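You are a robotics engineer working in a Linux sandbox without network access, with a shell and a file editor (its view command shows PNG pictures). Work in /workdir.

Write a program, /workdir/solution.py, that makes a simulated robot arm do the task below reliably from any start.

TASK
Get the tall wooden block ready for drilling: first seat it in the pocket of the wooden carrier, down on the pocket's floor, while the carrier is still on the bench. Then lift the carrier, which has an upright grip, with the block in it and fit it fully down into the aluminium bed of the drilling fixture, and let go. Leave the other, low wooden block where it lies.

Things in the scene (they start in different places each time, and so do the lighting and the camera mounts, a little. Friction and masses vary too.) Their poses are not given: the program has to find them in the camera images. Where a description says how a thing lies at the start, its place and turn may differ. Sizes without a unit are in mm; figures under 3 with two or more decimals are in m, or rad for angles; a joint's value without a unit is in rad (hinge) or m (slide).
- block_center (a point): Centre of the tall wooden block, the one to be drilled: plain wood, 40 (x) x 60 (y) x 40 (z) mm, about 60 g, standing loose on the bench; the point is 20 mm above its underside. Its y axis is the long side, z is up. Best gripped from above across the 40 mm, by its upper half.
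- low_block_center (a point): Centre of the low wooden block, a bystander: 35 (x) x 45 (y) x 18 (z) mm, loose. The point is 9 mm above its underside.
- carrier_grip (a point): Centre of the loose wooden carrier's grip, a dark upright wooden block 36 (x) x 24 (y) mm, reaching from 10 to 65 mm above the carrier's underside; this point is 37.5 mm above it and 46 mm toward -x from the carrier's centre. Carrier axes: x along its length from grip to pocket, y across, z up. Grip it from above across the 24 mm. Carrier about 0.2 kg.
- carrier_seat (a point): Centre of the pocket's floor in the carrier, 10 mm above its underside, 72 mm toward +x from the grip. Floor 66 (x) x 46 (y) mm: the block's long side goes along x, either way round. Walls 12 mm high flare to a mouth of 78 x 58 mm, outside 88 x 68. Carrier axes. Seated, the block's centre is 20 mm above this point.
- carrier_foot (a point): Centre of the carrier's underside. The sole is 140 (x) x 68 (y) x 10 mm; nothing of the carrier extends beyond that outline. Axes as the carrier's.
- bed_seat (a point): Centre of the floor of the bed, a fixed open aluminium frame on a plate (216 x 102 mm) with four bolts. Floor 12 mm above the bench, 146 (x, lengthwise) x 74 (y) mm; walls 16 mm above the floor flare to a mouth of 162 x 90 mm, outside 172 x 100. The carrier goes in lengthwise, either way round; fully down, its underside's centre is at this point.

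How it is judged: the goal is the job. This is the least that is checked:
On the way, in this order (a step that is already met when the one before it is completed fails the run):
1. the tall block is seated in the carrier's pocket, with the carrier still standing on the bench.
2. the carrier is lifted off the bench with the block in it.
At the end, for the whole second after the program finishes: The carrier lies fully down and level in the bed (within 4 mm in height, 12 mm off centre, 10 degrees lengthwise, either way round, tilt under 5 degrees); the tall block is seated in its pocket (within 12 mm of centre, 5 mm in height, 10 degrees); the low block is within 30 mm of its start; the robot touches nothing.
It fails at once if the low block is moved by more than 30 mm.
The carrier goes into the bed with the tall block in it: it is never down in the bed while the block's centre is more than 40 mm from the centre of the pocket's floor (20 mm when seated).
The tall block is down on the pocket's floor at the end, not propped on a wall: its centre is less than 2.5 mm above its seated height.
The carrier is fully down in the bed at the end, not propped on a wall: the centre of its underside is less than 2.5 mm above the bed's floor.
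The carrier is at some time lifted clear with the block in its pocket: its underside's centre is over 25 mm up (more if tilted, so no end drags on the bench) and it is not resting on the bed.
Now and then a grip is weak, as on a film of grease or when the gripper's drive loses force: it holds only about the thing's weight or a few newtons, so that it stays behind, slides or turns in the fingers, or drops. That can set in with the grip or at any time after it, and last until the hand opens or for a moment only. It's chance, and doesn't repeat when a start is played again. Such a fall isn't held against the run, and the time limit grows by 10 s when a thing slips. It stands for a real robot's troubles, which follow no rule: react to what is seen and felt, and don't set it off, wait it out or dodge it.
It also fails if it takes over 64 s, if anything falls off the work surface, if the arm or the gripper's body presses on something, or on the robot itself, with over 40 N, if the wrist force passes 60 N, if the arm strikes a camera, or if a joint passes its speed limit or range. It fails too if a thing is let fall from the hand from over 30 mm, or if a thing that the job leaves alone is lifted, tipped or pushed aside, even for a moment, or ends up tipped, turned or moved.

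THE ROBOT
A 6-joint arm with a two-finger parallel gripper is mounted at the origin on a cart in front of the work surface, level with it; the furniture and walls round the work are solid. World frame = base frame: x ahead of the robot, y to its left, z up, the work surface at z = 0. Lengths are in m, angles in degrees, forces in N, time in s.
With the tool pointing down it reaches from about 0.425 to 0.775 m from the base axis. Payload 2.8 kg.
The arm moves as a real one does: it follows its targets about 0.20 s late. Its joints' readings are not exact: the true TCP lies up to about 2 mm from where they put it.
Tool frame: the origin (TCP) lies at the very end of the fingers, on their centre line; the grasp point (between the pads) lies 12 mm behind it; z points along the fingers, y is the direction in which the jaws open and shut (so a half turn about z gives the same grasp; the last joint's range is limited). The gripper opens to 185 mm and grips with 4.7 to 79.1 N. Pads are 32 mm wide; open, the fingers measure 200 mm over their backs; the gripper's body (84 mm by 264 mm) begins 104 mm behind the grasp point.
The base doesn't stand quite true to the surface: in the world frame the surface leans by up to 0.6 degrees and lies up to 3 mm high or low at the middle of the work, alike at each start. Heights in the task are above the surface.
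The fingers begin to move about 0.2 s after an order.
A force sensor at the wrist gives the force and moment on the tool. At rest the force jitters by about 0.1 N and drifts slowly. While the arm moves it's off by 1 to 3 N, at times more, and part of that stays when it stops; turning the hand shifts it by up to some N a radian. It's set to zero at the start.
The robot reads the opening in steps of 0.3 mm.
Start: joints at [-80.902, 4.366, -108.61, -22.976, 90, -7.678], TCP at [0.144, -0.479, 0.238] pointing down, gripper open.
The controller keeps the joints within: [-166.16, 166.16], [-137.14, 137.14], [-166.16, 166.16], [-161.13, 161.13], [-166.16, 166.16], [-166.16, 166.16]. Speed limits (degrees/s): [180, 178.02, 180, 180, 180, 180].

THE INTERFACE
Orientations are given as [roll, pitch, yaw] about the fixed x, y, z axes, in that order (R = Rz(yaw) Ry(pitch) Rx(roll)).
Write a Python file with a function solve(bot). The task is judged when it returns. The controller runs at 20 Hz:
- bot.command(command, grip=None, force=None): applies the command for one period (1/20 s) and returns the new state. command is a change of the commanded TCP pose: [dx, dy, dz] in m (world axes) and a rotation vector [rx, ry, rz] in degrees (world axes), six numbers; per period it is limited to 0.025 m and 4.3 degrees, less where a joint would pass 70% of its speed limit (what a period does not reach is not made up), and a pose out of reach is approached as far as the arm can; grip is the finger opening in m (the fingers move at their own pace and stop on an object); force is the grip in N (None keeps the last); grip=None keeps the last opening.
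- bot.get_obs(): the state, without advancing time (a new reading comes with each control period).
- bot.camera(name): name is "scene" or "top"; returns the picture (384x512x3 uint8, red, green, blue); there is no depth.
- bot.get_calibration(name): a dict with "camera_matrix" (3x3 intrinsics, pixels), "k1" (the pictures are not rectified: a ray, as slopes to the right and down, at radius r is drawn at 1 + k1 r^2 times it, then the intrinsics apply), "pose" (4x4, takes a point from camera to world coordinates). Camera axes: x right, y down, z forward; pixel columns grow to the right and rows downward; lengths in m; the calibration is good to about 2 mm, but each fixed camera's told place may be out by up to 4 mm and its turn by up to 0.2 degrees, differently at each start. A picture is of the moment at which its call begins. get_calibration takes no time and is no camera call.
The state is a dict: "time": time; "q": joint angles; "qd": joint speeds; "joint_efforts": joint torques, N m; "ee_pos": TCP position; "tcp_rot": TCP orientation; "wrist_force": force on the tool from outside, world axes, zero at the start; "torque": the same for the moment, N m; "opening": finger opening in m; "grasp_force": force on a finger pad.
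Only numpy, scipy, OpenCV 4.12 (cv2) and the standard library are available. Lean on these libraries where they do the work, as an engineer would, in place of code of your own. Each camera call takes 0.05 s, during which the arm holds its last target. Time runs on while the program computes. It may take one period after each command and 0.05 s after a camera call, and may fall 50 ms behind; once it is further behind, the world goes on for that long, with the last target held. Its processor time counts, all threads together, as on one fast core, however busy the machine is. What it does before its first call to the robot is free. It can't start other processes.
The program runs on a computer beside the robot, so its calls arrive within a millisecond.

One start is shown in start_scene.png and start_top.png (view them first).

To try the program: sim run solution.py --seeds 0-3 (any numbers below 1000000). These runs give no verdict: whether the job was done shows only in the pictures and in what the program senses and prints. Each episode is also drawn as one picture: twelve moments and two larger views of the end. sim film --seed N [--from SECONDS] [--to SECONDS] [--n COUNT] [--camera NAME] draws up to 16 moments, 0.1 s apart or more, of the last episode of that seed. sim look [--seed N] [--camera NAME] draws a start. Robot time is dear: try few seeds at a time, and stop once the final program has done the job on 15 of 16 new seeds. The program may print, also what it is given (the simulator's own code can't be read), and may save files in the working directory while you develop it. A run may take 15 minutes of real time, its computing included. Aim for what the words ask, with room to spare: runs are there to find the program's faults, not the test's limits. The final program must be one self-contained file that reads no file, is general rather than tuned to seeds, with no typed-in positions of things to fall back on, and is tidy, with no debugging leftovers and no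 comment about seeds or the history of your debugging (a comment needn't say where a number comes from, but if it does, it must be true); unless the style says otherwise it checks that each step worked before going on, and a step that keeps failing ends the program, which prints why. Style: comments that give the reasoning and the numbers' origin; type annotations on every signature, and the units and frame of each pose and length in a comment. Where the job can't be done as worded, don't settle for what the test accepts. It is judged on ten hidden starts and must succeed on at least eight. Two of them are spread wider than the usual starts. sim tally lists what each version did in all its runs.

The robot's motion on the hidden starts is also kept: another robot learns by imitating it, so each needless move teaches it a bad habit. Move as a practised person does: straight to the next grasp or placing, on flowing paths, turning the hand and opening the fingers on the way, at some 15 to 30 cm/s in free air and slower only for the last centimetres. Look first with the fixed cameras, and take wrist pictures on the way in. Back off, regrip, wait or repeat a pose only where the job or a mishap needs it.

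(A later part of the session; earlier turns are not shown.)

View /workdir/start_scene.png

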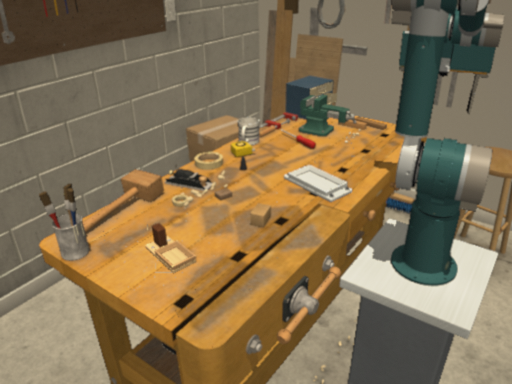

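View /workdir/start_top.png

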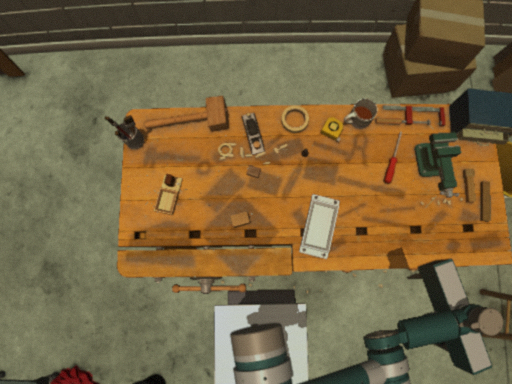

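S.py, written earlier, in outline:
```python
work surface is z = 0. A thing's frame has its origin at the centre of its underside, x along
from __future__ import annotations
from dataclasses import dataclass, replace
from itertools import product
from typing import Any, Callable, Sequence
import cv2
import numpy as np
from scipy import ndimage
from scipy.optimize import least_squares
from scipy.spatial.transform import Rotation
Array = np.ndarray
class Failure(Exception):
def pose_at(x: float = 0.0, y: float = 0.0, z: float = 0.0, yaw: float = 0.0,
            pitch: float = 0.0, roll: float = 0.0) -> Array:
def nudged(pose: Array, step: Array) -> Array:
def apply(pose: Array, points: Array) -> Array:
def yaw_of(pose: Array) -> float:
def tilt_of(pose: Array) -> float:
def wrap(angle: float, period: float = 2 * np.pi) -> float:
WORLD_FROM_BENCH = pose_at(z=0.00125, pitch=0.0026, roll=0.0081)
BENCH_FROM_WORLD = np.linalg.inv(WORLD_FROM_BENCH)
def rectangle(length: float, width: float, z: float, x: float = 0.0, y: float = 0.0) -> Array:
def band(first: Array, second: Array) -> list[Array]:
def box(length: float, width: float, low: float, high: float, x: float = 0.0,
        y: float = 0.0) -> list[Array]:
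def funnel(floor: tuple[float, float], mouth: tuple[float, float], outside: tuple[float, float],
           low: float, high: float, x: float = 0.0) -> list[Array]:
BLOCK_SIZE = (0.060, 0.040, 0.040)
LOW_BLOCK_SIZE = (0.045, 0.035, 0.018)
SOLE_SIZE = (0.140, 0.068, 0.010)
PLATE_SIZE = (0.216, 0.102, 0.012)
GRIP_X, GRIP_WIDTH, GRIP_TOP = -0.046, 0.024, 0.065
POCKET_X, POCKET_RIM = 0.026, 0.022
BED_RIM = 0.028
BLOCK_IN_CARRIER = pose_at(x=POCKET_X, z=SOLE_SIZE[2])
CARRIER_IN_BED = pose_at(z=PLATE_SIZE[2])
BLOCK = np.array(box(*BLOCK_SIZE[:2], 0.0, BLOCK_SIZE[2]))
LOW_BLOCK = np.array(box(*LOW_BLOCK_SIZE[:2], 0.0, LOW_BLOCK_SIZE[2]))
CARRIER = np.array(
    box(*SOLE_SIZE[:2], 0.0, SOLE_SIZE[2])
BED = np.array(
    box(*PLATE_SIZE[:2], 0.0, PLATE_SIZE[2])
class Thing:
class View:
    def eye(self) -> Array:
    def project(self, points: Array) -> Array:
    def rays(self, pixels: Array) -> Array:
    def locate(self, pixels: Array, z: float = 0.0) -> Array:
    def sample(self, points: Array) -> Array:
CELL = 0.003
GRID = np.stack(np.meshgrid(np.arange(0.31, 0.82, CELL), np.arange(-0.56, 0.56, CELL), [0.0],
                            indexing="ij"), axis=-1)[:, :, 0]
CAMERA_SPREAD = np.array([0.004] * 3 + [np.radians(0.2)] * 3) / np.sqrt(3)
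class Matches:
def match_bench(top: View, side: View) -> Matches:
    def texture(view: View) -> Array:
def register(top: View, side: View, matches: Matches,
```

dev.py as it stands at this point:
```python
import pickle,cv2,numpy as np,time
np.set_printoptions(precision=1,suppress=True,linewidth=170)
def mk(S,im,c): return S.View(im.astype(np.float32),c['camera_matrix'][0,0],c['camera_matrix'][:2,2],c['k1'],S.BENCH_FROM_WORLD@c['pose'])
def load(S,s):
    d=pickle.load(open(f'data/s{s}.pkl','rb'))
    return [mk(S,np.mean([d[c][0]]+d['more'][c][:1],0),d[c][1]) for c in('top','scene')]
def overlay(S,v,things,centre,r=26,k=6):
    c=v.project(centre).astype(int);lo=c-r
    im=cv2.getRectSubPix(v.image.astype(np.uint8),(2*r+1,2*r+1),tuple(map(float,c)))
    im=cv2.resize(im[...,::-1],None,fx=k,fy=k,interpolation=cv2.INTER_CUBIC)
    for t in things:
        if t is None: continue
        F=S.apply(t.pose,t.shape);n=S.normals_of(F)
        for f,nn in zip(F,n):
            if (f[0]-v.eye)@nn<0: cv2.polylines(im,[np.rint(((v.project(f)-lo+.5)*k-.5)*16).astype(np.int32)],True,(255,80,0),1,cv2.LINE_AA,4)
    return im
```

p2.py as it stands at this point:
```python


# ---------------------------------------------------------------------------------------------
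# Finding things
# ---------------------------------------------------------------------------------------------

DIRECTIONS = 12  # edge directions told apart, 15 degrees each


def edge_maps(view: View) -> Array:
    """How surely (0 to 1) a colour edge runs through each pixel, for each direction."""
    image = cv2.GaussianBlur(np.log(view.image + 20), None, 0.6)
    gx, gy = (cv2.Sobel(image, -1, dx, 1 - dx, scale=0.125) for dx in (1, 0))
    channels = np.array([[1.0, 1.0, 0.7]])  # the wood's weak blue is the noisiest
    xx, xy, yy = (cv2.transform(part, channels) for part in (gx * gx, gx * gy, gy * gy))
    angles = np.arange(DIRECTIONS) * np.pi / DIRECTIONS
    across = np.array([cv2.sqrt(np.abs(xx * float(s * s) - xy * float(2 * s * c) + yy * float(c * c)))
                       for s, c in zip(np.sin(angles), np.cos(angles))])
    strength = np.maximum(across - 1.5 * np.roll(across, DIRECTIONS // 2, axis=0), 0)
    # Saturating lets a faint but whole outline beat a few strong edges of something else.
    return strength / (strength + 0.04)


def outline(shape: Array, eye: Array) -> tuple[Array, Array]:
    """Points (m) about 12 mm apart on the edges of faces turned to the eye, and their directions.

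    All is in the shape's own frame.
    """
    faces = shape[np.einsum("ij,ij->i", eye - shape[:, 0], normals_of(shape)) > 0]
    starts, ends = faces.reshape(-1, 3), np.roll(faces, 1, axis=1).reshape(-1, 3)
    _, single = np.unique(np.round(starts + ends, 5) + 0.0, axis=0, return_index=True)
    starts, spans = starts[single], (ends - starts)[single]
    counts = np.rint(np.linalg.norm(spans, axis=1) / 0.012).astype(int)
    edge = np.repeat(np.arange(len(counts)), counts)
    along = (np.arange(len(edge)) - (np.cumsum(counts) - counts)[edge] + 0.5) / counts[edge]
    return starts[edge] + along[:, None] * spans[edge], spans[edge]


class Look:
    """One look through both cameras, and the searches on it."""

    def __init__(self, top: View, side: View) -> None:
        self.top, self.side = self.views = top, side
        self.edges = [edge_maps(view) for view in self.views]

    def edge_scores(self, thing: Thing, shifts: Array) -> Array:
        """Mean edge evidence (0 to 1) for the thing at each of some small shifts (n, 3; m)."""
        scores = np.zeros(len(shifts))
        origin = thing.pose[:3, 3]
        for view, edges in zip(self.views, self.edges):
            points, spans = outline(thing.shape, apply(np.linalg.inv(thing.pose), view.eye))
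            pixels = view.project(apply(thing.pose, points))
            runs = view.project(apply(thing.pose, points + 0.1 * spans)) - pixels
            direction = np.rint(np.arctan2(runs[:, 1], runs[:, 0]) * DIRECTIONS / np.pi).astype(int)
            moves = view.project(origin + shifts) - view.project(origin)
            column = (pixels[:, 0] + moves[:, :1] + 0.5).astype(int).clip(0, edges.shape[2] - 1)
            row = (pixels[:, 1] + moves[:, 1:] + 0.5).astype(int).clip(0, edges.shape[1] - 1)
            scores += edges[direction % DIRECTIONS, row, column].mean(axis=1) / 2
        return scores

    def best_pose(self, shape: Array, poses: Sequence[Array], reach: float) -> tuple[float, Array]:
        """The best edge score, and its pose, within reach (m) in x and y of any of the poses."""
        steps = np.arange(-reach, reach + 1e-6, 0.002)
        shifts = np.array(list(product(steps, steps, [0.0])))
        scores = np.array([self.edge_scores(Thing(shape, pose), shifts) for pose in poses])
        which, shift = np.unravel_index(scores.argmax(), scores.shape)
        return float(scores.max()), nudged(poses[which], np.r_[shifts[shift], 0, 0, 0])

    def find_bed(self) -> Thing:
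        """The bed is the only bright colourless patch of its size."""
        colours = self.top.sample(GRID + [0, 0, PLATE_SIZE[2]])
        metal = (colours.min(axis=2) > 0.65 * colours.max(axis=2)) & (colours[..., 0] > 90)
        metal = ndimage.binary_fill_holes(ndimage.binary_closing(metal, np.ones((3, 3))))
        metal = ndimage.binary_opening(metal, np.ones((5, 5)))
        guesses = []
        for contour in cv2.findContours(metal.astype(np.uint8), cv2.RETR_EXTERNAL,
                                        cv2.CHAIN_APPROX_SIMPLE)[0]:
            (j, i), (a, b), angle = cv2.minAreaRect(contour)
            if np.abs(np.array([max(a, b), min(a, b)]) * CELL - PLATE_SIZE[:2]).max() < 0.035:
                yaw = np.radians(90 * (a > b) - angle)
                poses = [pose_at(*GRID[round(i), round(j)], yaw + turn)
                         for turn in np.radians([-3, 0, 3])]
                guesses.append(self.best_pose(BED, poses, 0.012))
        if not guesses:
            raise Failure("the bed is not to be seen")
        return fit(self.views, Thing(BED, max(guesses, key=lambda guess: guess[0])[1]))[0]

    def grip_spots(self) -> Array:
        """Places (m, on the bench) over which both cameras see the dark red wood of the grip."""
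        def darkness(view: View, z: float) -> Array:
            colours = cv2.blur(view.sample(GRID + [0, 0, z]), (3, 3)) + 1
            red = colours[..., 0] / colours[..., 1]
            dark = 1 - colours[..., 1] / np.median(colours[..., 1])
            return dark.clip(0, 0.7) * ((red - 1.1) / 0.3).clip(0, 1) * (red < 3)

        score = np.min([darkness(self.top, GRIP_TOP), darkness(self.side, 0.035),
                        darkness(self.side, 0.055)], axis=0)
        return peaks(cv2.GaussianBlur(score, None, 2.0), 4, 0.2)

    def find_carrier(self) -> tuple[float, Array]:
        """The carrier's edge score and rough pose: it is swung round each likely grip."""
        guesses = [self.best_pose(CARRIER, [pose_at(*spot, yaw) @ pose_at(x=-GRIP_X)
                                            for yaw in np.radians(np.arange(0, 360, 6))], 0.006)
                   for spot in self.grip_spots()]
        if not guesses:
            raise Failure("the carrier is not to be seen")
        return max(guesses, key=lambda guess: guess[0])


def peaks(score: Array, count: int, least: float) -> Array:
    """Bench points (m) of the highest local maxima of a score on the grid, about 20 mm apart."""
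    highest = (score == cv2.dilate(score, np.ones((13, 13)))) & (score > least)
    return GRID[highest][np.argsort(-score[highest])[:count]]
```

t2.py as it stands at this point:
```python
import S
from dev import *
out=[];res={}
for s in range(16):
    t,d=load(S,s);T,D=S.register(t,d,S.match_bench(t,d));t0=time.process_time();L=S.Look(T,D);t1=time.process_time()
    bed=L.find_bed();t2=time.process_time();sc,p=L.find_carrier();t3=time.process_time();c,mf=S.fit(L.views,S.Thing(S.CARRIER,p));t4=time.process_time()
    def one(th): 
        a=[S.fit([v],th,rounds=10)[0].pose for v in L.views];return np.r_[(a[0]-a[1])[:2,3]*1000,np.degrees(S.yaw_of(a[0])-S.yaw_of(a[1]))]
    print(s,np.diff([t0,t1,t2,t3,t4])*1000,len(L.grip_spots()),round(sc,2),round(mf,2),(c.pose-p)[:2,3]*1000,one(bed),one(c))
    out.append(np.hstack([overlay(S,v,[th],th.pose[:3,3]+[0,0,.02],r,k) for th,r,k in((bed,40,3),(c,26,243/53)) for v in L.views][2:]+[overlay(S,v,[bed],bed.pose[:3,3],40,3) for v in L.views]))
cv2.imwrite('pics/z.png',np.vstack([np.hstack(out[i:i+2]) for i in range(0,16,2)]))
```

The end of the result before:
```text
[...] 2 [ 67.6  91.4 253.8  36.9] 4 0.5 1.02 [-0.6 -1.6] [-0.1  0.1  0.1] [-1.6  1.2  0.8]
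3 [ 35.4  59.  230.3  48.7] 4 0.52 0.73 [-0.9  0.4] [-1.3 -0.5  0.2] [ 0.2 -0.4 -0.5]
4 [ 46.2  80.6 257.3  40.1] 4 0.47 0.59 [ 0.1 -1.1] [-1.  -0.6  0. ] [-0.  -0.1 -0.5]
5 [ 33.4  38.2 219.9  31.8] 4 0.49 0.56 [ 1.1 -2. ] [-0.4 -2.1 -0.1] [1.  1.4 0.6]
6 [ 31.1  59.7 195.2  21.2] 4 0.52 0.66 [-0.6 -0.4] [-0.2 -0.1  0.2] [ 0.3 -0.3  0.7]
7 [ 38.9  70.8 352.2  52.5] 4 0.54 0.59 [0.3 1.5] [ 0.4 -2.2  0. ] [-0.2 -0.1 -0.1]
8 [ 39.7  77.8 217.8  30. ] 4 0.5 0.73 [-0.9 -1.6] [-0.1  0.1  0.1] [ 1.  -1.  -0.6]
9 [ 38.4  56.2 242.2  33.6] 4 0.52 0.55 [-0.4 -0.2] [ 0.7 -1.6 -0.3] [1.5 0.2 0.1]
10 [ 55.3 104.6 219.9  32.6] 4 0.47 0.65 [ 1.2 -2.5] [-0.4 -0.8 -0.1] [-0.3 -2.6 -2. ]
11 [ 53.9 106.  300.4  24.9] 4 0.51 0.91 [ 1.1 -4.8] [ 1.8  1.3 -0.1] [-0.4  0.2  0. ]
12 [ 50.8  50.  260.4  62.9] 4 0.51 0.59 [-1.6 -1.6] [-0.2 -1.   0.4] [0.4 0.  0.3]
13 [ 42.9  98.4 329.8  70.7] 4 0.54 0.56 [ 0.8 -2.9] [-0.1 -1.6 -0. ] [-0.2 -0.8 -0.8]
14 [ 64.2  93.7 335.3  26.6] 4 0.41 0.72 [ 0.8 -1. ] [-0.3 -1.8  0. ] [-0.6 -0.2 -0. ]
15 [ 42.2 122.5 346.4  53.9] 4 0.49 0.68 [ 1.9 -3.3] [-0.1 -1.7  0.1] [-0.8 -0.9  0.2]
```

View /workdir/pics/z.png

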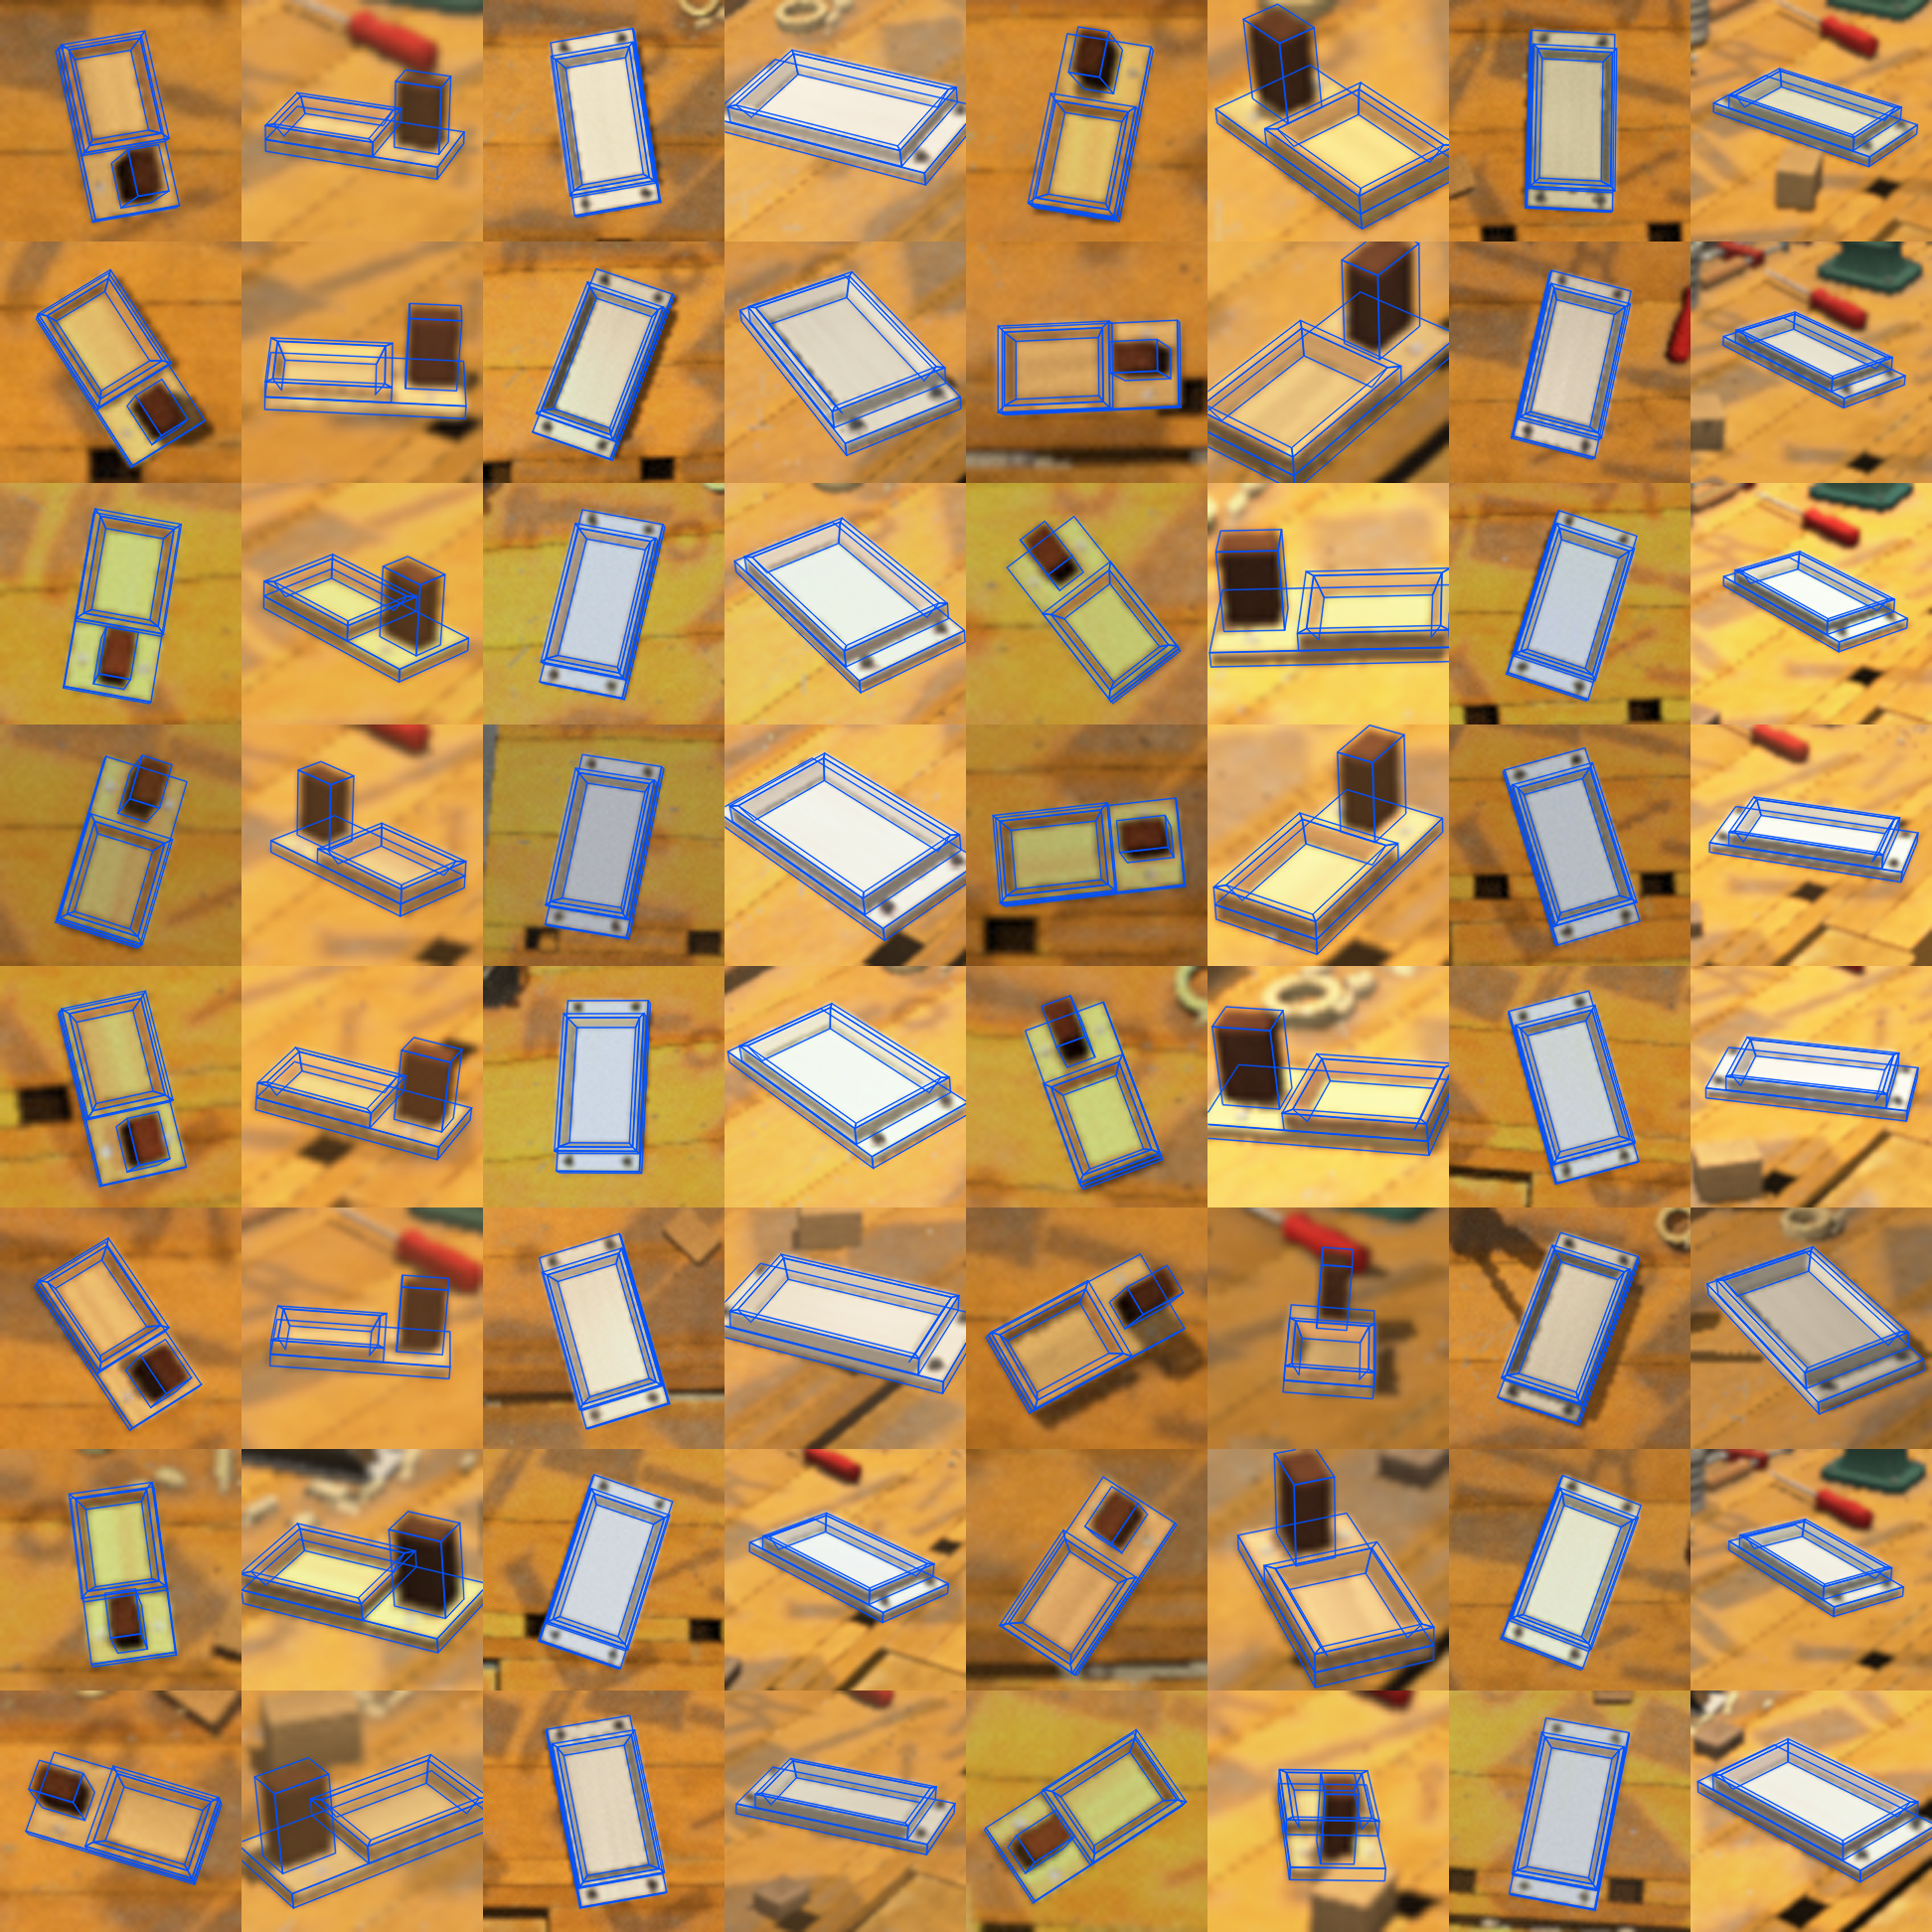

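```bash
cd /workdir; python3 - <<'E'
s=open('p2.py').read()
s=s.replace('''

def peaks(''','''
    def block_spots(self, height: float, taken: Sequence[Thing]) -> Array:
        """Places (m, on the bench) where plain wood of this height (m) may stand.

        Stains and shadows lie in the bench, so the pictures laid flat on it agree there. Behind
        a raised thing they differ, while at the height of its top they agree again.
        """
        def flat(view: View, z: float) -> Array:
            return cv2.GaussianBlur(np.log(view.sample(GRID + [0, 0, z]) + 20), None, 1.0)

        difference = flat(self.side, 0.0) - flat(self.top, 0.0)
        levels = (difference * 100 + 128).clip(0, 255).astype(np.uint8)
        exposure = (cv2.medianBlur(levels, 51).astype(np.float32) - 128) / 100
        raised = np.minimum(np.linalg.norm(difference - exposure, axis=2) / 0.2, 1)
        behind = np.zeros(raised.shape)
        for z in np.array([0.2, 0.5, 0.8]) * height:
            cells = (self.side.locate(self.side.project(GRID + [0, 0, z])) - GRID[0, 0]) / CELL
            behind += cv2.remap(raised, cells[..., 1::-1].astype(np.float32), None, cv2.INTER_LINEAR)

        above = flat(self.top, height)
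        unlike = np.linalg.norm(flat(self.side, height) - above - exposure, axis=2)
        # Plain wood is warm in colour, and about as bright as the bench.
        wood = ((above[..., 0] - above[..., 2] > 0.3) & (above[..., 0] - above[..., 1] < 0.55)
                & (np.abs(above[..., 1] - np.median(above[..., 1]) + 0.2) < 0.5))
        score = cv2.blur(behind / 3 * np.exp(-(unlike / 0.25) ** 2) * wood, (9, 9))
        for thing in taken:
            local = apply(np.linalg.inv(thing.pose), GRID)
            score[(np.abs(local) < thing.shape.max(axis=(0, 1)) + 0.01)[..., :2].all(axis=2)] = 0
        return peaks(score, 8, 0.1)


def peaks(''')
open('p2.py','w').write(s)
E
cat p1.py p2.py > S.py
cat > t3.py <<'E'
import S,sys
from dev import *
np.set_printoptions(precision=2)
out=[];res={}
for s in range(16):
    t,d=load(S,s);T,D=S.register(t,d,S.match_bench(t,d));L=S.Look(T,D)
    bed=L.find_bed();sc,p=L.find_carrier();c,mf=S.fit(L.views,S.Thing(S.CARRIER,p));oth=[bed,c];row=[]
    for shape in(S.BLOCK,S.LOW_BLOCK):
        t0=time.process_time();sp=L.block_spots(shape.max((0,1))[2],oth);t1=time.process_time()
        g=[L.best_pose(shape,[S.pose_at(*q,y) for y in np.radians(np.arange(0,180,12))],.014)+(i,) for i,q in enumerate(sp)];t2=time.process_time()
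        g.sort(key=lambda a:-a[0]);f=[S.fit(L.views,S.Thing(shape,a[1]),oth) for a in g[:3]]
        print(s,(np.diff([t0,t1,t2])*1000).round(),' | '.join(f'{a[2]} e{a[0]:.2f} m{b[1]:.2f} d{np.linalg.norm(b[0].pose[:2,3]-sp[a[2]][:2])*1000:.0f}' for a,b in zip(g,f)),f[0][0].pose[:2,3])
        th=f[0][0];oth=oth+[th];row+=[overlay(S,v,[th],th.pose[:3,3]+[0,0,.02],19,6) for v in L.views]
    out.append(np.hstack(row))
cv2.imwrite('pics/z.png',np.vstack([np.hstack(out[i:i+2]) for i in range(0,16,2)]))
E
OMP_NUM_THREADS=1 python3 t3.py
```

View /workdir/pics/z.png

```text
0 [48. 81.] 0 e0.56 m0.74 d6 | 7 e0.33 m2.56 d11 | 6 e0.28 m3.19 d16 [ 0.62 -0.06]
0 [ 46. 105.] 2 e0.50 m1.13 d7 | 7 e0.40 m3.17 d20 | 6 e0.36 m2.76 d17 [0.41 0.03]
1 [ 66. 134.] 1 e0.55 m0.58 d15 | 2 e0.30 m3.93 d12 | 7 e0.30 m2.90 d27 [ 0.46 -0.1 ]
1 [ 72. 136.] 3 e0.55 m0.40 d8 | 5 e0.38 m1.77 d5 | 4 e0.36 m2.10 d23 [0.59 0.02]
2 [ 74. 154.] 5 e0.48 m2.51 d9 | 1 e0.47 m1.48 d12 | 3 e0.39 m3.90 d14 [ 0.77 -0.27]
2 [ 43. 106.] 4 e0.44 m1.18 d17 | 0 e0.41 m1.28 d5 | 5 e0.39 m0.92 d7 [ 0.62 -0.53]
3 [47. 87.] 6 e0.51 m2.00 d13 | 1 e0.49 m0.58 d16 | 3 e0.32 m3.34 d19 [ 0.77 -0.28]
3 [ 51. 102.] 0 e0.62 m0.59 d16 | 4 e0.35 m1.16 d11 | 6 e0.34 m1.11 d15 [0.48 0.  ]
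4 [ 61. 112.] 0 e0.50 m0.50 d8 | 7 e0.40 m2.37 d15 | 5 e0.34 m3.30 d14 [0.49 0.15]
4 [64. 90.] 0 e0.56 m0.69 d9 | 6 e0.45 m0.98 d13 | 4 e0.44 m4.09 d21 [0.61 0.02]
5 [55. 75.] 0 e0.58 m0.91 d6 | 4 e0.36 m2.77 d5 | 3 e0.33 m1.90 d16 [ 0.7 -0.1]
5 [ 78. 141.] 0 e0.55 m0.60 d24 | 6 e0.46 m1.05 d17 | 2 e0.36 m1.37 d11 [0.48 0.03]
6 [ 62. 143.] 0 e0.53 m0.64 d14 | 2 e0.49 m2.03 d11 | 3 e0.33 m2.35 d15 [0.43 0.01]
6 [ 69. 142.] 1 e0.47 m0.47 d11 | 7 e0.42 m0.99 d14 | 3 e0.35 m1.88 d30 [ 0.58 -0.  ]
7 [ 76. 122.] 0 e0.65 m0.51 d6 | 3 e0.34 m2.84 d19 | 7 e0.33 m3.10 d18 [ 0.62 -0.07]
7 [ 44. 148.] 3 e0.58 m0.49 d10 | 1 e0.47 m0.51 d25 | 6 e0.42 m0.97 d13 [ 0.47 -0.03]
8 [55. 72.] 0 e0.54 m0.73 d13 | 7 e0.48 m2.30 d16 | 1 e0.36 m1.75 d23 [ 0.55 -0.11]
8 [ 86. 139.] 2 e0.54 m0.80 d9 | 1 e0.37 m1.78 d6 | 4 e0.31 m2.55 d21 [0.42 0.02]
9 [ 62. 140.] 0 e0.56 m0.61 d7 | 5 e0.39 m3.05 d18 | 2 e0.35 m1.57 d21 [0.43 0.07]
9 [ 86. 138.] 0 e0.60 m0.60 d8 | 7 e0.44 m1.12 d15 | 4 e0.36 m2.99 d8 [ 0.64 -0.03]
10 [55. 82.] 1 e0.49 m0.60 d6 | 6 e0.44 m2.79 d14 | 5 e0.30 m2.80 d26 [0.54 0.1 ]
10 [44. 78.] 1 e0.49 m0.57 d8 | 5 e0.37 m2.23 d13 | 6 e0.34 m1.84 d23 [0.63 0.03]
11 [ 65. 137.] 2 e0.49 m1.87 d10 | 0 e0.47 m1.11 d6 | 5 e0.41 m3.58 d22 [ 0.76 -0.27]
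11 [57. 76.] 1 e0.48 m0.87 d12 | 2 e0.42 m1.14 d14 | 7 e0.38 m1.39 d12 [ 0.61 -0.01]
12 [ 77. 138.] 0 e0.57 m0.54 d12 | 7 e0.34 m2.77 d3 | 3 e0.33 m3.33 d11 [0.55 0.03]
12 [ 69. 124.] 0 e0.52 m0.52 d6 | 1 e0.37 m1.72 d6 | 3 e0.33 m1.13 d15 [0.46 0.03]
13 [ 73. 161.] 0 e0.56 m0.54 d9 | 5 e0.52 m1.91 d18 | 3 e0.34 m3.84 d4 [0.66 0.04]
13 [50. 79.] 1 e0.50 m0.51 d6 | 7 e0.40 m0.93 d14 | 6 e0.38 m1.67 d8 [0.47 0.05]
14 [ 60. 139.] 1 e0.43 m0.70 d19 | 7 e0.33 m2.66 d7 | 3 e0.30 m4.03 d11 [0.68 0.13]
14 [ 43. 139.] 4 e0.52 m0.87 d9 | 6 e0.38 m2.80 d14 | 5 e0.36 m3.91 d23 [0.43 0.02]
15 [ 67. 144.] 4 e0.52 m1.77 d16 | 0 e0.51 m0.59 d8 | 1 e0.33 m2.85 d14 [ 0.77 -0.27]
15 [ 71. 129.] 0 e0.62 m0.69 d11 | 1 e0.42 m1.51 d16 | 2 e0.40 m1.82 d9 [0.64 0.06]
```

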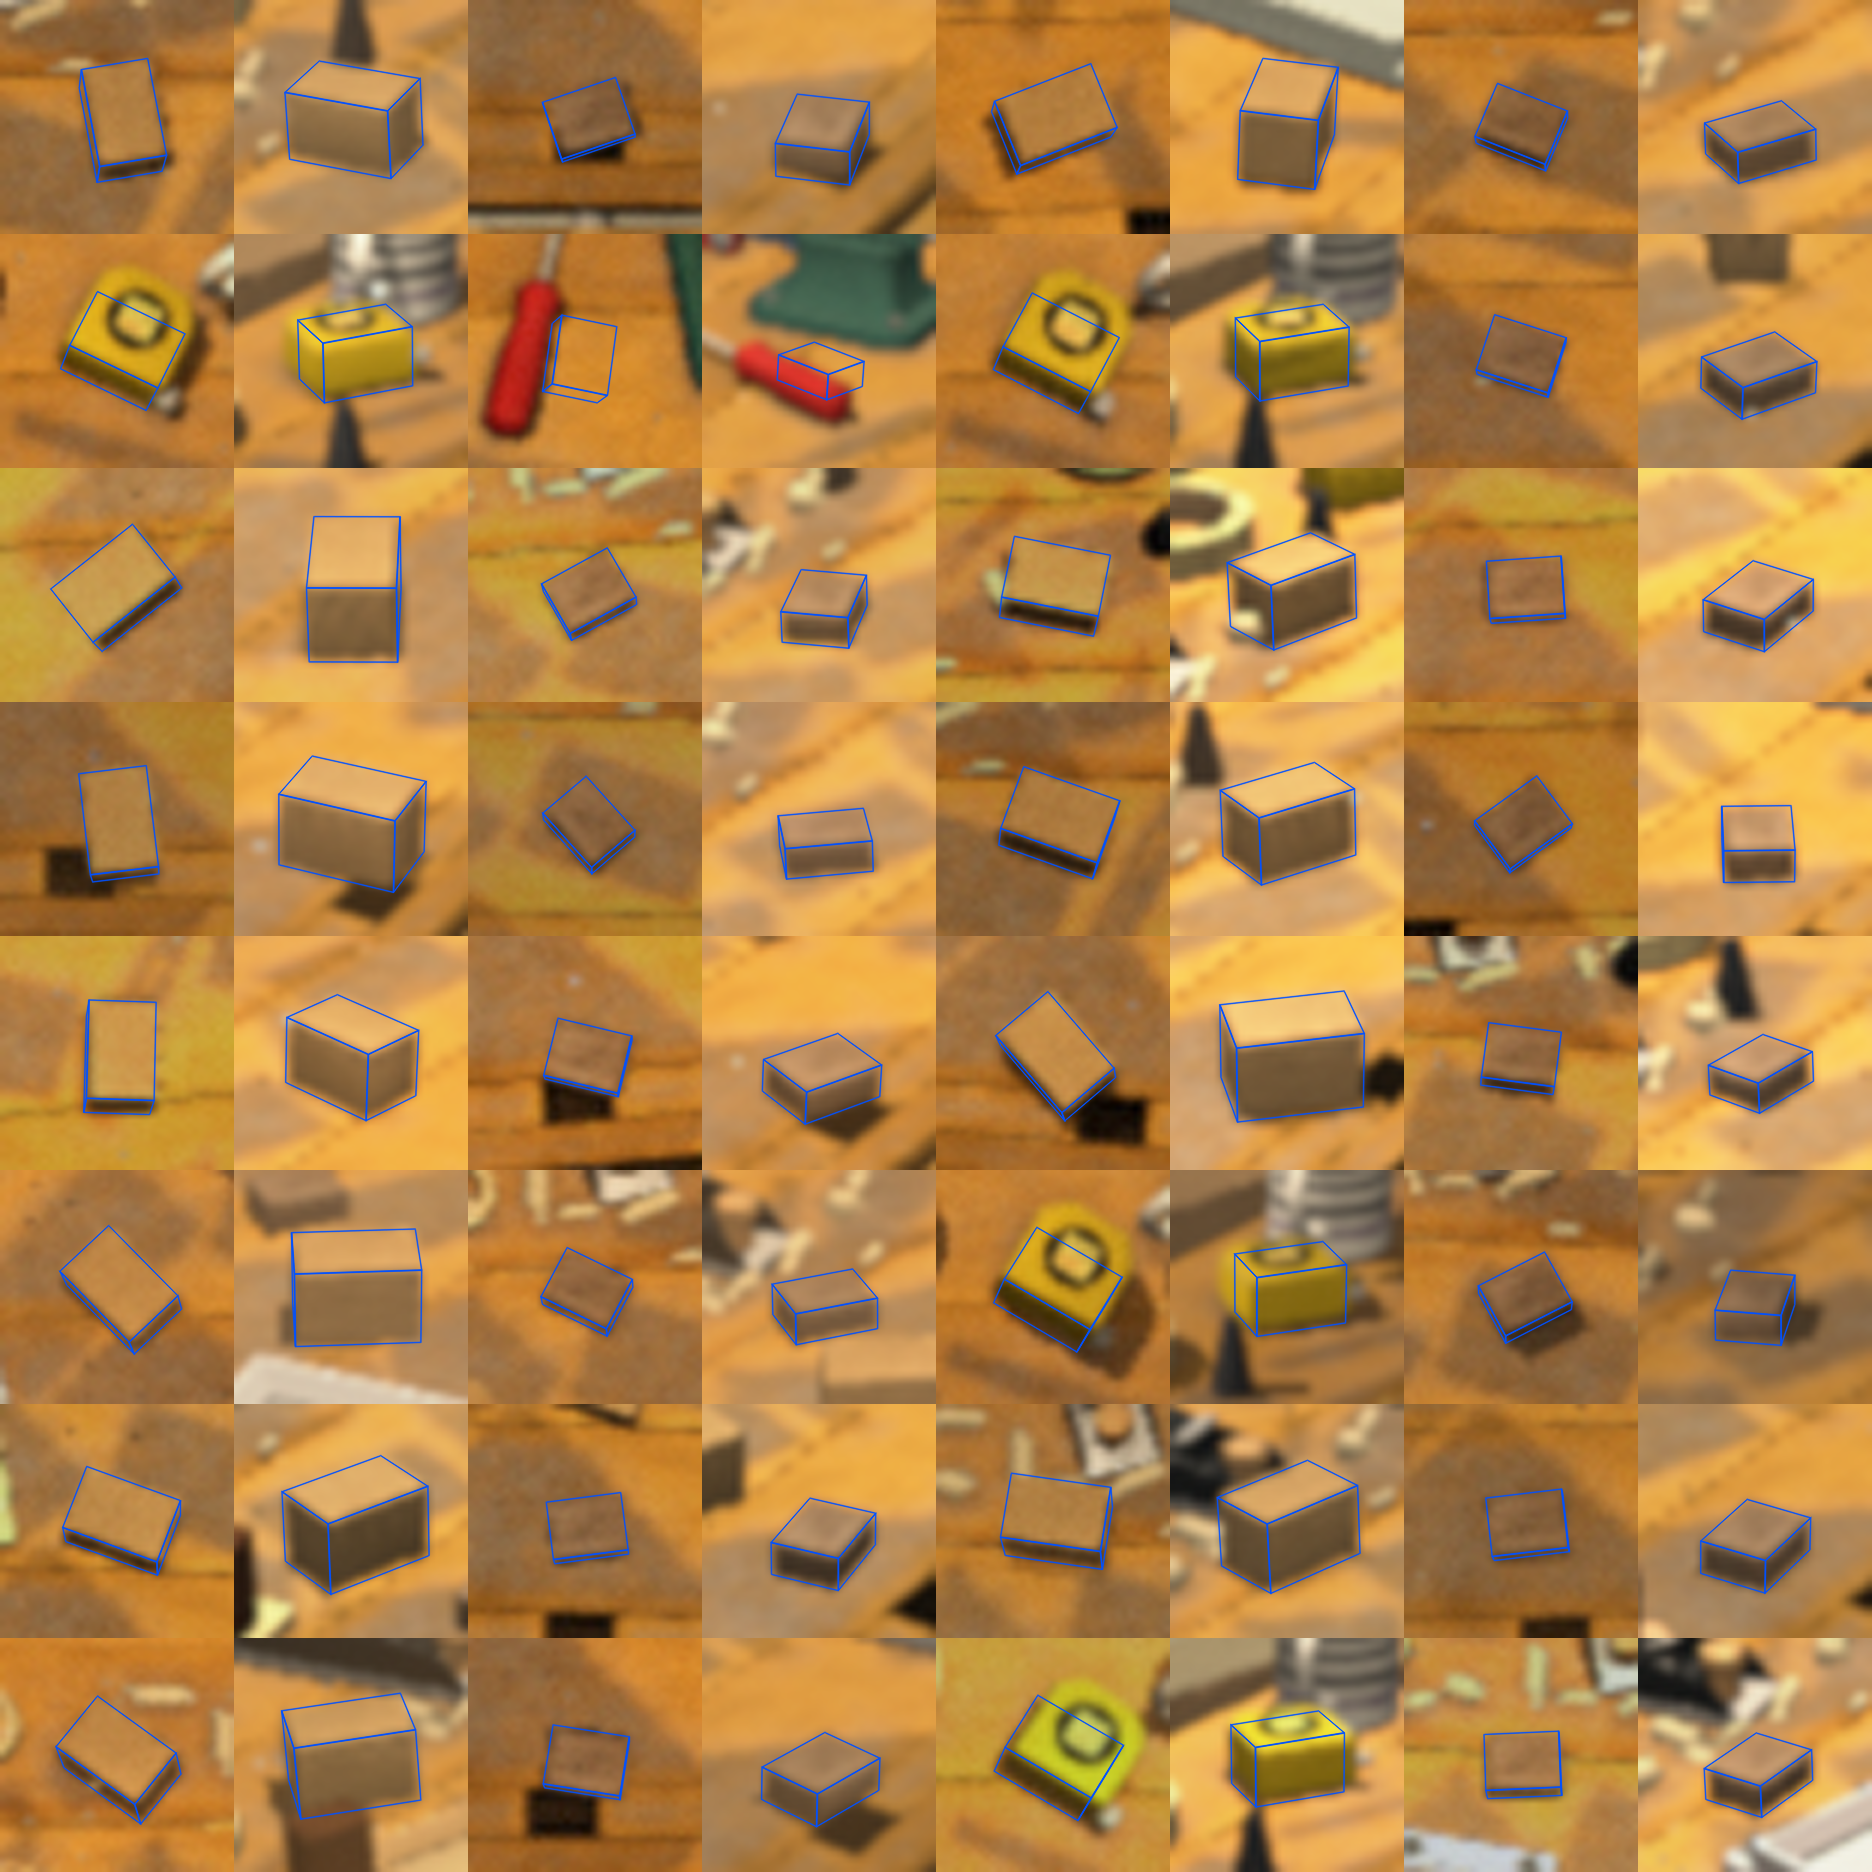

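```bash
cd /workdir; python3 - <<'E'
s=open('p2.py').read()
s=s.replace('''        return peaks(score, 8, 0.1)
''','''        return peaks(score, 6, 0.1)

    def doubt(self, block: Thing, misfit: float) -> float:
        """How unlike a plain block the fitted one looks; about 0 for a true one."""
        top = block.shape[0]
        corners = apply(block.pose, top.mean(axis=0) + 0.7 * (top - top.mean(axis=0)))
        face = cv2.resize(corners[[[0, 1], [3, 2]]], (12, 12))
        unevenness = np.log(self.top.sample(face) + 20).std(axis=(0, 1)).mean()
        return 0.15 * misfit + 2 * unevenness + 0.4 - self.edge_scores(block, np.zeros((1, 3)))[0]

    def find_block(self, shape: Array, others: Sequence[Thing]) -> tuple[float, Thing | None]:
        """The likeliest block of this shape standing on the bench, after its doubt."""
        guesses = [self.best_pose(shape, [pose_at(*spot, yaw)
                                          for yaw in np.radians(np.arange(0, 180, 12))], 0.021)
                   for spot in self.block_spots(shape[..., 2].max(), others)]
        guesses.sort(key=lambda guess: -guess[0])
        fits = [fit(self.views, Thing(shape, pose), others)
                for score, pose in guesses[:3] if score > 0.75 * guesses[0][0]]
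        return min(((self.doubt(*found), found[0]) for found in fits),
                   key=lambda pair: pair[0], default=(np.inf, None))
''')
s=s.replace("reach + 1e-6, 0.002)","reach + 1e-6, CELL)")
s=s.replace("& (score > least)\n","& (score > least)\n    highest &= np.hypot(GRID[..., 0], GRID[..., 1]) < REACH[1] + 0.025\n")
s=s.replace("        return peaks(cv2.GaussianBlur(score, None, 2.0), 4, 0.2)","        score = cv2.GaussianBlur(score, None, 2.0)\n        return peaks(score, 3, max(0.2, 0.75 * score.max()))")
s=s.replace("np.arange(0, 360, 6)","np.arange(0, 360, 8)")
s=s.replace("DIRECTIONS = 12 ","REACH = (0.425, 0.775)  # m from the base axis, from the robot's description\nDIRECTIONS = 12 ")
open('p2.py','w').write(s)
E
cat p1.py p2.py > S.py
cat > t3.py <<'E'
import S,sys
from dev import *
np.set_printoptions(precision=2)
for s in range(16):
    t,d=load(S,s);t0=time.process_time();T,D=S.register(t,d,S.match_bench(t,d));L=S.Look(T,D)
    bed=L.find_bed();sc,p=L.find_carrier();c,mf=S.fit(L.views,S.Thing(S.CARRIER,p));oth=[bed,c];t1=time.process_time()
    a,b=L.find_block(S.BLOCK,oth);a2,l=L.find_block(S.LOW_BLOCK,oth+[b]);t2=time.process_time()
    a3,_=L.find_block(S.BLOCK,oth+[b])
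    print(s,round(t1-t0,2),round(t2-t1,2),len(L.grip_spots()),np.array([sc,mf,a,a2,a3]),b.pose[:2,3],l.pose[:2,3],c.pose[:2,3],bed.pose[:2,3])
E
OMP_NUM_THREADS=1 python3 t3.py
cat > p3.py <<'E'

import pickle,time
PERIOD=0.05
FLIP=pose_at(roll=np.pi)
def ramp(duration):
    n=max(int(np.ceil(duration/PERIOD)),1)
    t=np.arange(1,n+1)/n
    return t*t*(3-2*t)
class Arm:
    def __init__(s,bot):
        s.bot=bot;s.obs=bot.get_obs();s.target=s.hand;s.log=[];s.tag=''
    @property
    def hand(s):
        r,p,y=np.radians(s.obs['tcp_rot']);return BENCH_FROM_WORLD@pose_at(*s.obs['ee_pos'],y,p,r)@FLIP
    def step(s,pose,**k):
        a,b=WORLD_FROM_BENCH@s.target,WORLD_FROM_BENCH@pose
        s.obs=s.bot.command(np.r_[b[:3,3]-a[:3,3],np.degrees(cv2.Rodrigues(b[:3,:3]@a[:3,:3].T)[0].ravel())],**k);s.target=pose
        s.log.append((s.tag,s.obs,s.hand,pose))
    def go(s,pose,T,turn=None,**k):
        a=s.target;turn=wrap(yaw_of(pose)-yaw_of(a)) if turn is None else turn
        for u in ramp(T): s.step(pose_at(*(a[:3,3]+u*(pose[:3,3]-a[:3,3])),yaw_of(a)+u*turn),**k)
    def wait(s,n,**k):
        for _ in range(n): s.step(s.target,**k)
def solve(bot):
    pics=[]
    def view(n):
        c=bot.get_calibration(n);im=bot.camera(n)
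        return View(im.astype(np.float32),c['camera_matrix'][0,0],c['camera_matrix'][:2,2],c['k1'],BENCH_FROM_WORLD@c['pose'])
    arm=Arm(bot)
    def snap(tag):
        pics.append((tag,bot.get_obs(),arm.hand,bot.camera('top'),bot.camera('scene')))
    snap('start')
    t,d=view('top'),view('scene');T,D=register(t,d,match_bench(t,d));L=Look(T,D)
    bed=L.find_bed();c,_=fit(L.views,Thing(CARRIER,L.find_carrier()[1]));_,b=L.find_block(BLOCK,[bed,c])
    print('t',bot.get_obs()['time'])
    best=None
    for i,j,k in product(range(-2,3),repeat=3):
        y0=yaw_of(b.pose)+i*np.pi;y1=yaw_of(c.pose)+j*np.pi;y2=yaw_of(bed.pose)+k*np.pi
        ok=all(abs(np.arctan2(p.pose[1,3],p.pose[0,3])-.13-y)<2.7 for p,y in((b,y0),(c,y1),(bed,y2)))
        cost=.5*abs(y0-yaw_of(arm.target))+abs(y1-y0)+abs(y2-y1)
        if ok and(best is None or cost<best[0]):best=(cost,y0,y1,y2,k-j)
    _,y0,y1,y2,k=best
    def P(p,z,y):return pose_at(p[0],p[1],z,y)
    def place(p,z,y,tag):
        arm.tag=tag;arm.go(P(p,z+.018,y),.7);arm.wait(4);f0=arm.obs['wrist_force'];zz=z+.018
        while zz>z-.005:
            zz-=.0012 if zz>z+.001 else .0003
            arm.step(P(p,zz,y))
            if np.linalg.norm(arm.obs['wrist_force']-f0)>4:break
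        print(tag,'gap',round((arm.hand[2,3]-z)*1000,1),(arm.obs['wrist_force']-f0).round(1))
        arm.wait(3)
    p=b.pose[:3,3];arm.tag='app'
    arm.go(P(p,.09,y0),max(2.8,abs(y0-yaw_of(arm.target))*1.25),y0-yaw_of(arm.target),grip=.068,force=15);arm.go(P(p,.017,y0),.7);arm.wait(4);arm.tag='close';arm.wait(10,grip=0.);snap('block');z=arm.hand[2,3]
    arm.tag='lift';arm.go(P(p,.1,y0),.7);p=apply(c.pose,[POCKET_X,0,0]);arm.tag='carry';arm.go(P(p,.1,y1),max(1.8,abs(y1-y0)*1.25),y1-y0);arm.wait(3);snap('blockair');place(p,z+.01,y1,'pocket')
    arm.tag='open';arm.wait(8,grip=.062);snap('seated');p=apply(c.pose,[GRIP_X,0,0]);arm.go(P(p,.028,y1),.7);arm.wait(3);arm.tag='close2';arm.wait(12,grip=0.,force=30);snap('grip');z=arm.hand[2,3]
    arm.tag='lift2';arm.go(P(p,.1,y1),.8);p=apply(bed.pose@pose_at(yaw=k*np.pi),[GRIP_X,0,0]);arm.tag='carry2';arm.go(P(p,.1,y2),max(2.8,abs(y2-y1)*1.25),y2-y1);arm.wait(3);snap('air');place(p,z+.012,y2,'bed')
    arm.tag='open2';arm.wait(8,grip=.05);arm.go(P(p,.13,y2),.8);arm.wait(3);snap('end')
    pickle.dump((arm.log,pics,{n:bot.get_calibration(n) for n in('top','scene')},[x.pose for x in(b,c,bed)]),open(f'data/r{time.time_ns()}.pkl','wb'))
E
cat p1.py p2.py p3.py > try1.py
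cat > runs.sh <<'E'
f=$1; shift
for s in "$@"; do sim run $f --seeds $s | grep -v '^1 run'; for r in data/r1*.pkl; do [ -f $r ] && mv $r data/run$s.pkl; done; done
E
bash runs.sh try1.py 0 1 2 3 4 5
```

```text
0 0.39 0.38 1 [0.47 0.65 0.01 0.23 0.34] [ 0.62 -0.06] [0.41 0.03] [ 0.54 -0.32] [0.55 0.24]
1 0.42 0.42 2 [ 0.49  0.64 -0.01  0.01  0.4 ] [ 0.46 -0.1 ] [0.59 0.02] [0.56 0.27] [ 0.54 -0.26]
2 0.49 0.46 2 [0.48 0.91 0.26 0.43 0.46] [0.54 0.03] [ 0.6  -0.02] [ 0.47 -0.18] [0.53 0.3 ]
3 0.39 0.37 2 [ 0.51  0.71  0.03 -0.03  0.75] [ 0.57 -0.11] [0.48 0.  ] [0.42 0.3 ] [ 0.57 -0.35]
4 0.42 0.42 2 [ 0.47  0.6  -0.05  0.06  0.83] [0.49 0.15] [0.61 0.02] [ 0.5  -0.14] [0.57 0.3 ]
5 0.46 0.43 2 [0.49 0.56 0.04 0.   0.7 ] [ 0.7 -0.1] [0.48 0.03] [0.54 0.2 ] [ 0.53 -0.29]
6 0.47 0.36 2 [0.51 0.66 0.   0.14 0.47] [0.43 0.01] [ 0.58 -0.  ] [ 0.51 -0.26] [0.51 0.36]
7 0.44 0.34 2 [ 0.53  0.6  -0.13  0.    0.55] [ 0.62 -0.07] [ 0.47 -0.03] [0.46 0.17] [ 0.44 -0.26]
8 0.44 0.43 2 [0.51 0.73 0.05 0.06 0.05] [ 0.55 -0.11] [0.42 0.02] [ 0.4  -0.23] [0.61 0.33]
9 0.42 0.34 2 [ 0.51  0.56  0.02 -0.06  0.54] [0.43 0.07] [ 0.64 -0.03] [0.6  0.22] [ 0.46 -0.16]
10 0.4 0.34 1 [0.47 0.78 0.07 0.09 0.18] [0.54 0.1 ] [0.63 0.03] [ 0.58 -0.3 ] [0.43 0.21]
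11 0.4 0.44 2 [0.51 0.91 0.16 0.22 0.42] [ 0.43 -0.08] [ 0.61 -0.01] [ 0.51 -0.32] [0.56 0.28]
12 0.33 0.41 2 [ 0.51  0.59 -0.04  0.02  0.55] [0.55 0.03] [0.46 0.03] [0.6  0.14] [ 0.46 -0.25]
13 0.44 0.38 2 [ 0.55  0.55 -0.05  0.08  0.32] [0.66 0.04] [0.47 0.05] [0.42 0.19] [ 0.56 -0.32]
14 0.42 0.35 1 [0.42 0.73 0.13 0.14 0.16] [0.68 0.13] [0.43 0.02] [0.58 0.18] [ 0.47 -0.18]
15 0.29 0.28 2 [ 0.49  0.68  0.02 -0.03  0.13] [ 0.41 -0.11] [0.64 0.06] [ 0.49 -0.23] [0.48 0.1 ]
seed 0: ran (20.62 s, 0.33 s of it while the program computed)
  peaks (forces smoothed over 0.04 s; joint_speed as a share of its limit): {'wrist_N': 10.23, 'joint_speed': 0.23}
  printed:
    t 0.525
    pocket gap -0.1 [-0.8  1.1  5. ]
    bed gap 0.1 [-1.7 -0.5  5.2]
seed 0 drawn, picture: /workdir/pics/film_21_0.png
seed 1: ran (20.46 s, 0.51 s of it while the program computed)
  peaks (forces smoothed over 0.04 s; joint_speed as a share of its limit): {'wrist_N': 11.36, 'joint_speed': 0.23}
  printed:
    t 0.7083
    pocket gap -0.0 [-0.6 -0.5  4.1]
    bed gap 4.7 [-0.6 -2.8  3.2]
seed 1 drawn, picture: /workdir/pics/film_22_1.png
seed 2: ran (20.73 s, 0.73 s of it while the program computed)
  peaks (forces smoothed over 0.04 s; joint_speed as a share of its limit): {'wrist_N': 10.41, 'joint_speed': 0.34}
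  printed:
    t 0.9333
    pocket gap -0.0 [-1.4  1.   5.3]
    bed gap 4.9 [ 2.9 -1.2  4.2]
seed 2 drawn, picture: /workdir/pics/film_23_2.png
seed 3: ran (20.58 s, 0.48 s of it while the program computed)
  peaks (forces smoothed over 0.04 s; joint_speed as a share of its limit): {'wrist_N': 20.68, 'joint_speed': 0.4}
  printed:
    t 0.6833
    pocket gap 2.7 [-1.4 -1.7 10.7]
    bed gap 0.0 [-0.6  0.6  4.3]
seed 3 drawn, picture: /workdir/pics/film_24_3.png
seed 4: ran (21.02 s, 0.68 s of it while the program computed)
  peaks (forces smoothed over 0.04 s; joint_speed as a share of its limit): {'wrist_N': 10.06, 'joint_speed': 0.33}
  printed:
    t 0.875
    pocket gap -0.0 [-0.8  0.2  4.6]
    bed gap -0.0 [-0.7 -0.5  5. ]
seed 4 drawn, picture: /workdir/pics/film_25_4.png
seed 5: ran (20.71 s, 0.41 s of it while the program computed)
  peaks (forces smoothed over 0.04 s; joint_speed as a share of its limit): {'wrist_N': 10.37, 'joint_speed': 0.3}
  printed:
    t 0.6083
    pocket gap 0.0 [-1.3 -0.7  5.6]
    bed gap 7.2 [ 2.4 -0.9  3. ]
seed 5 drawn, picture: /workdir/pics/film_26_5.png
```

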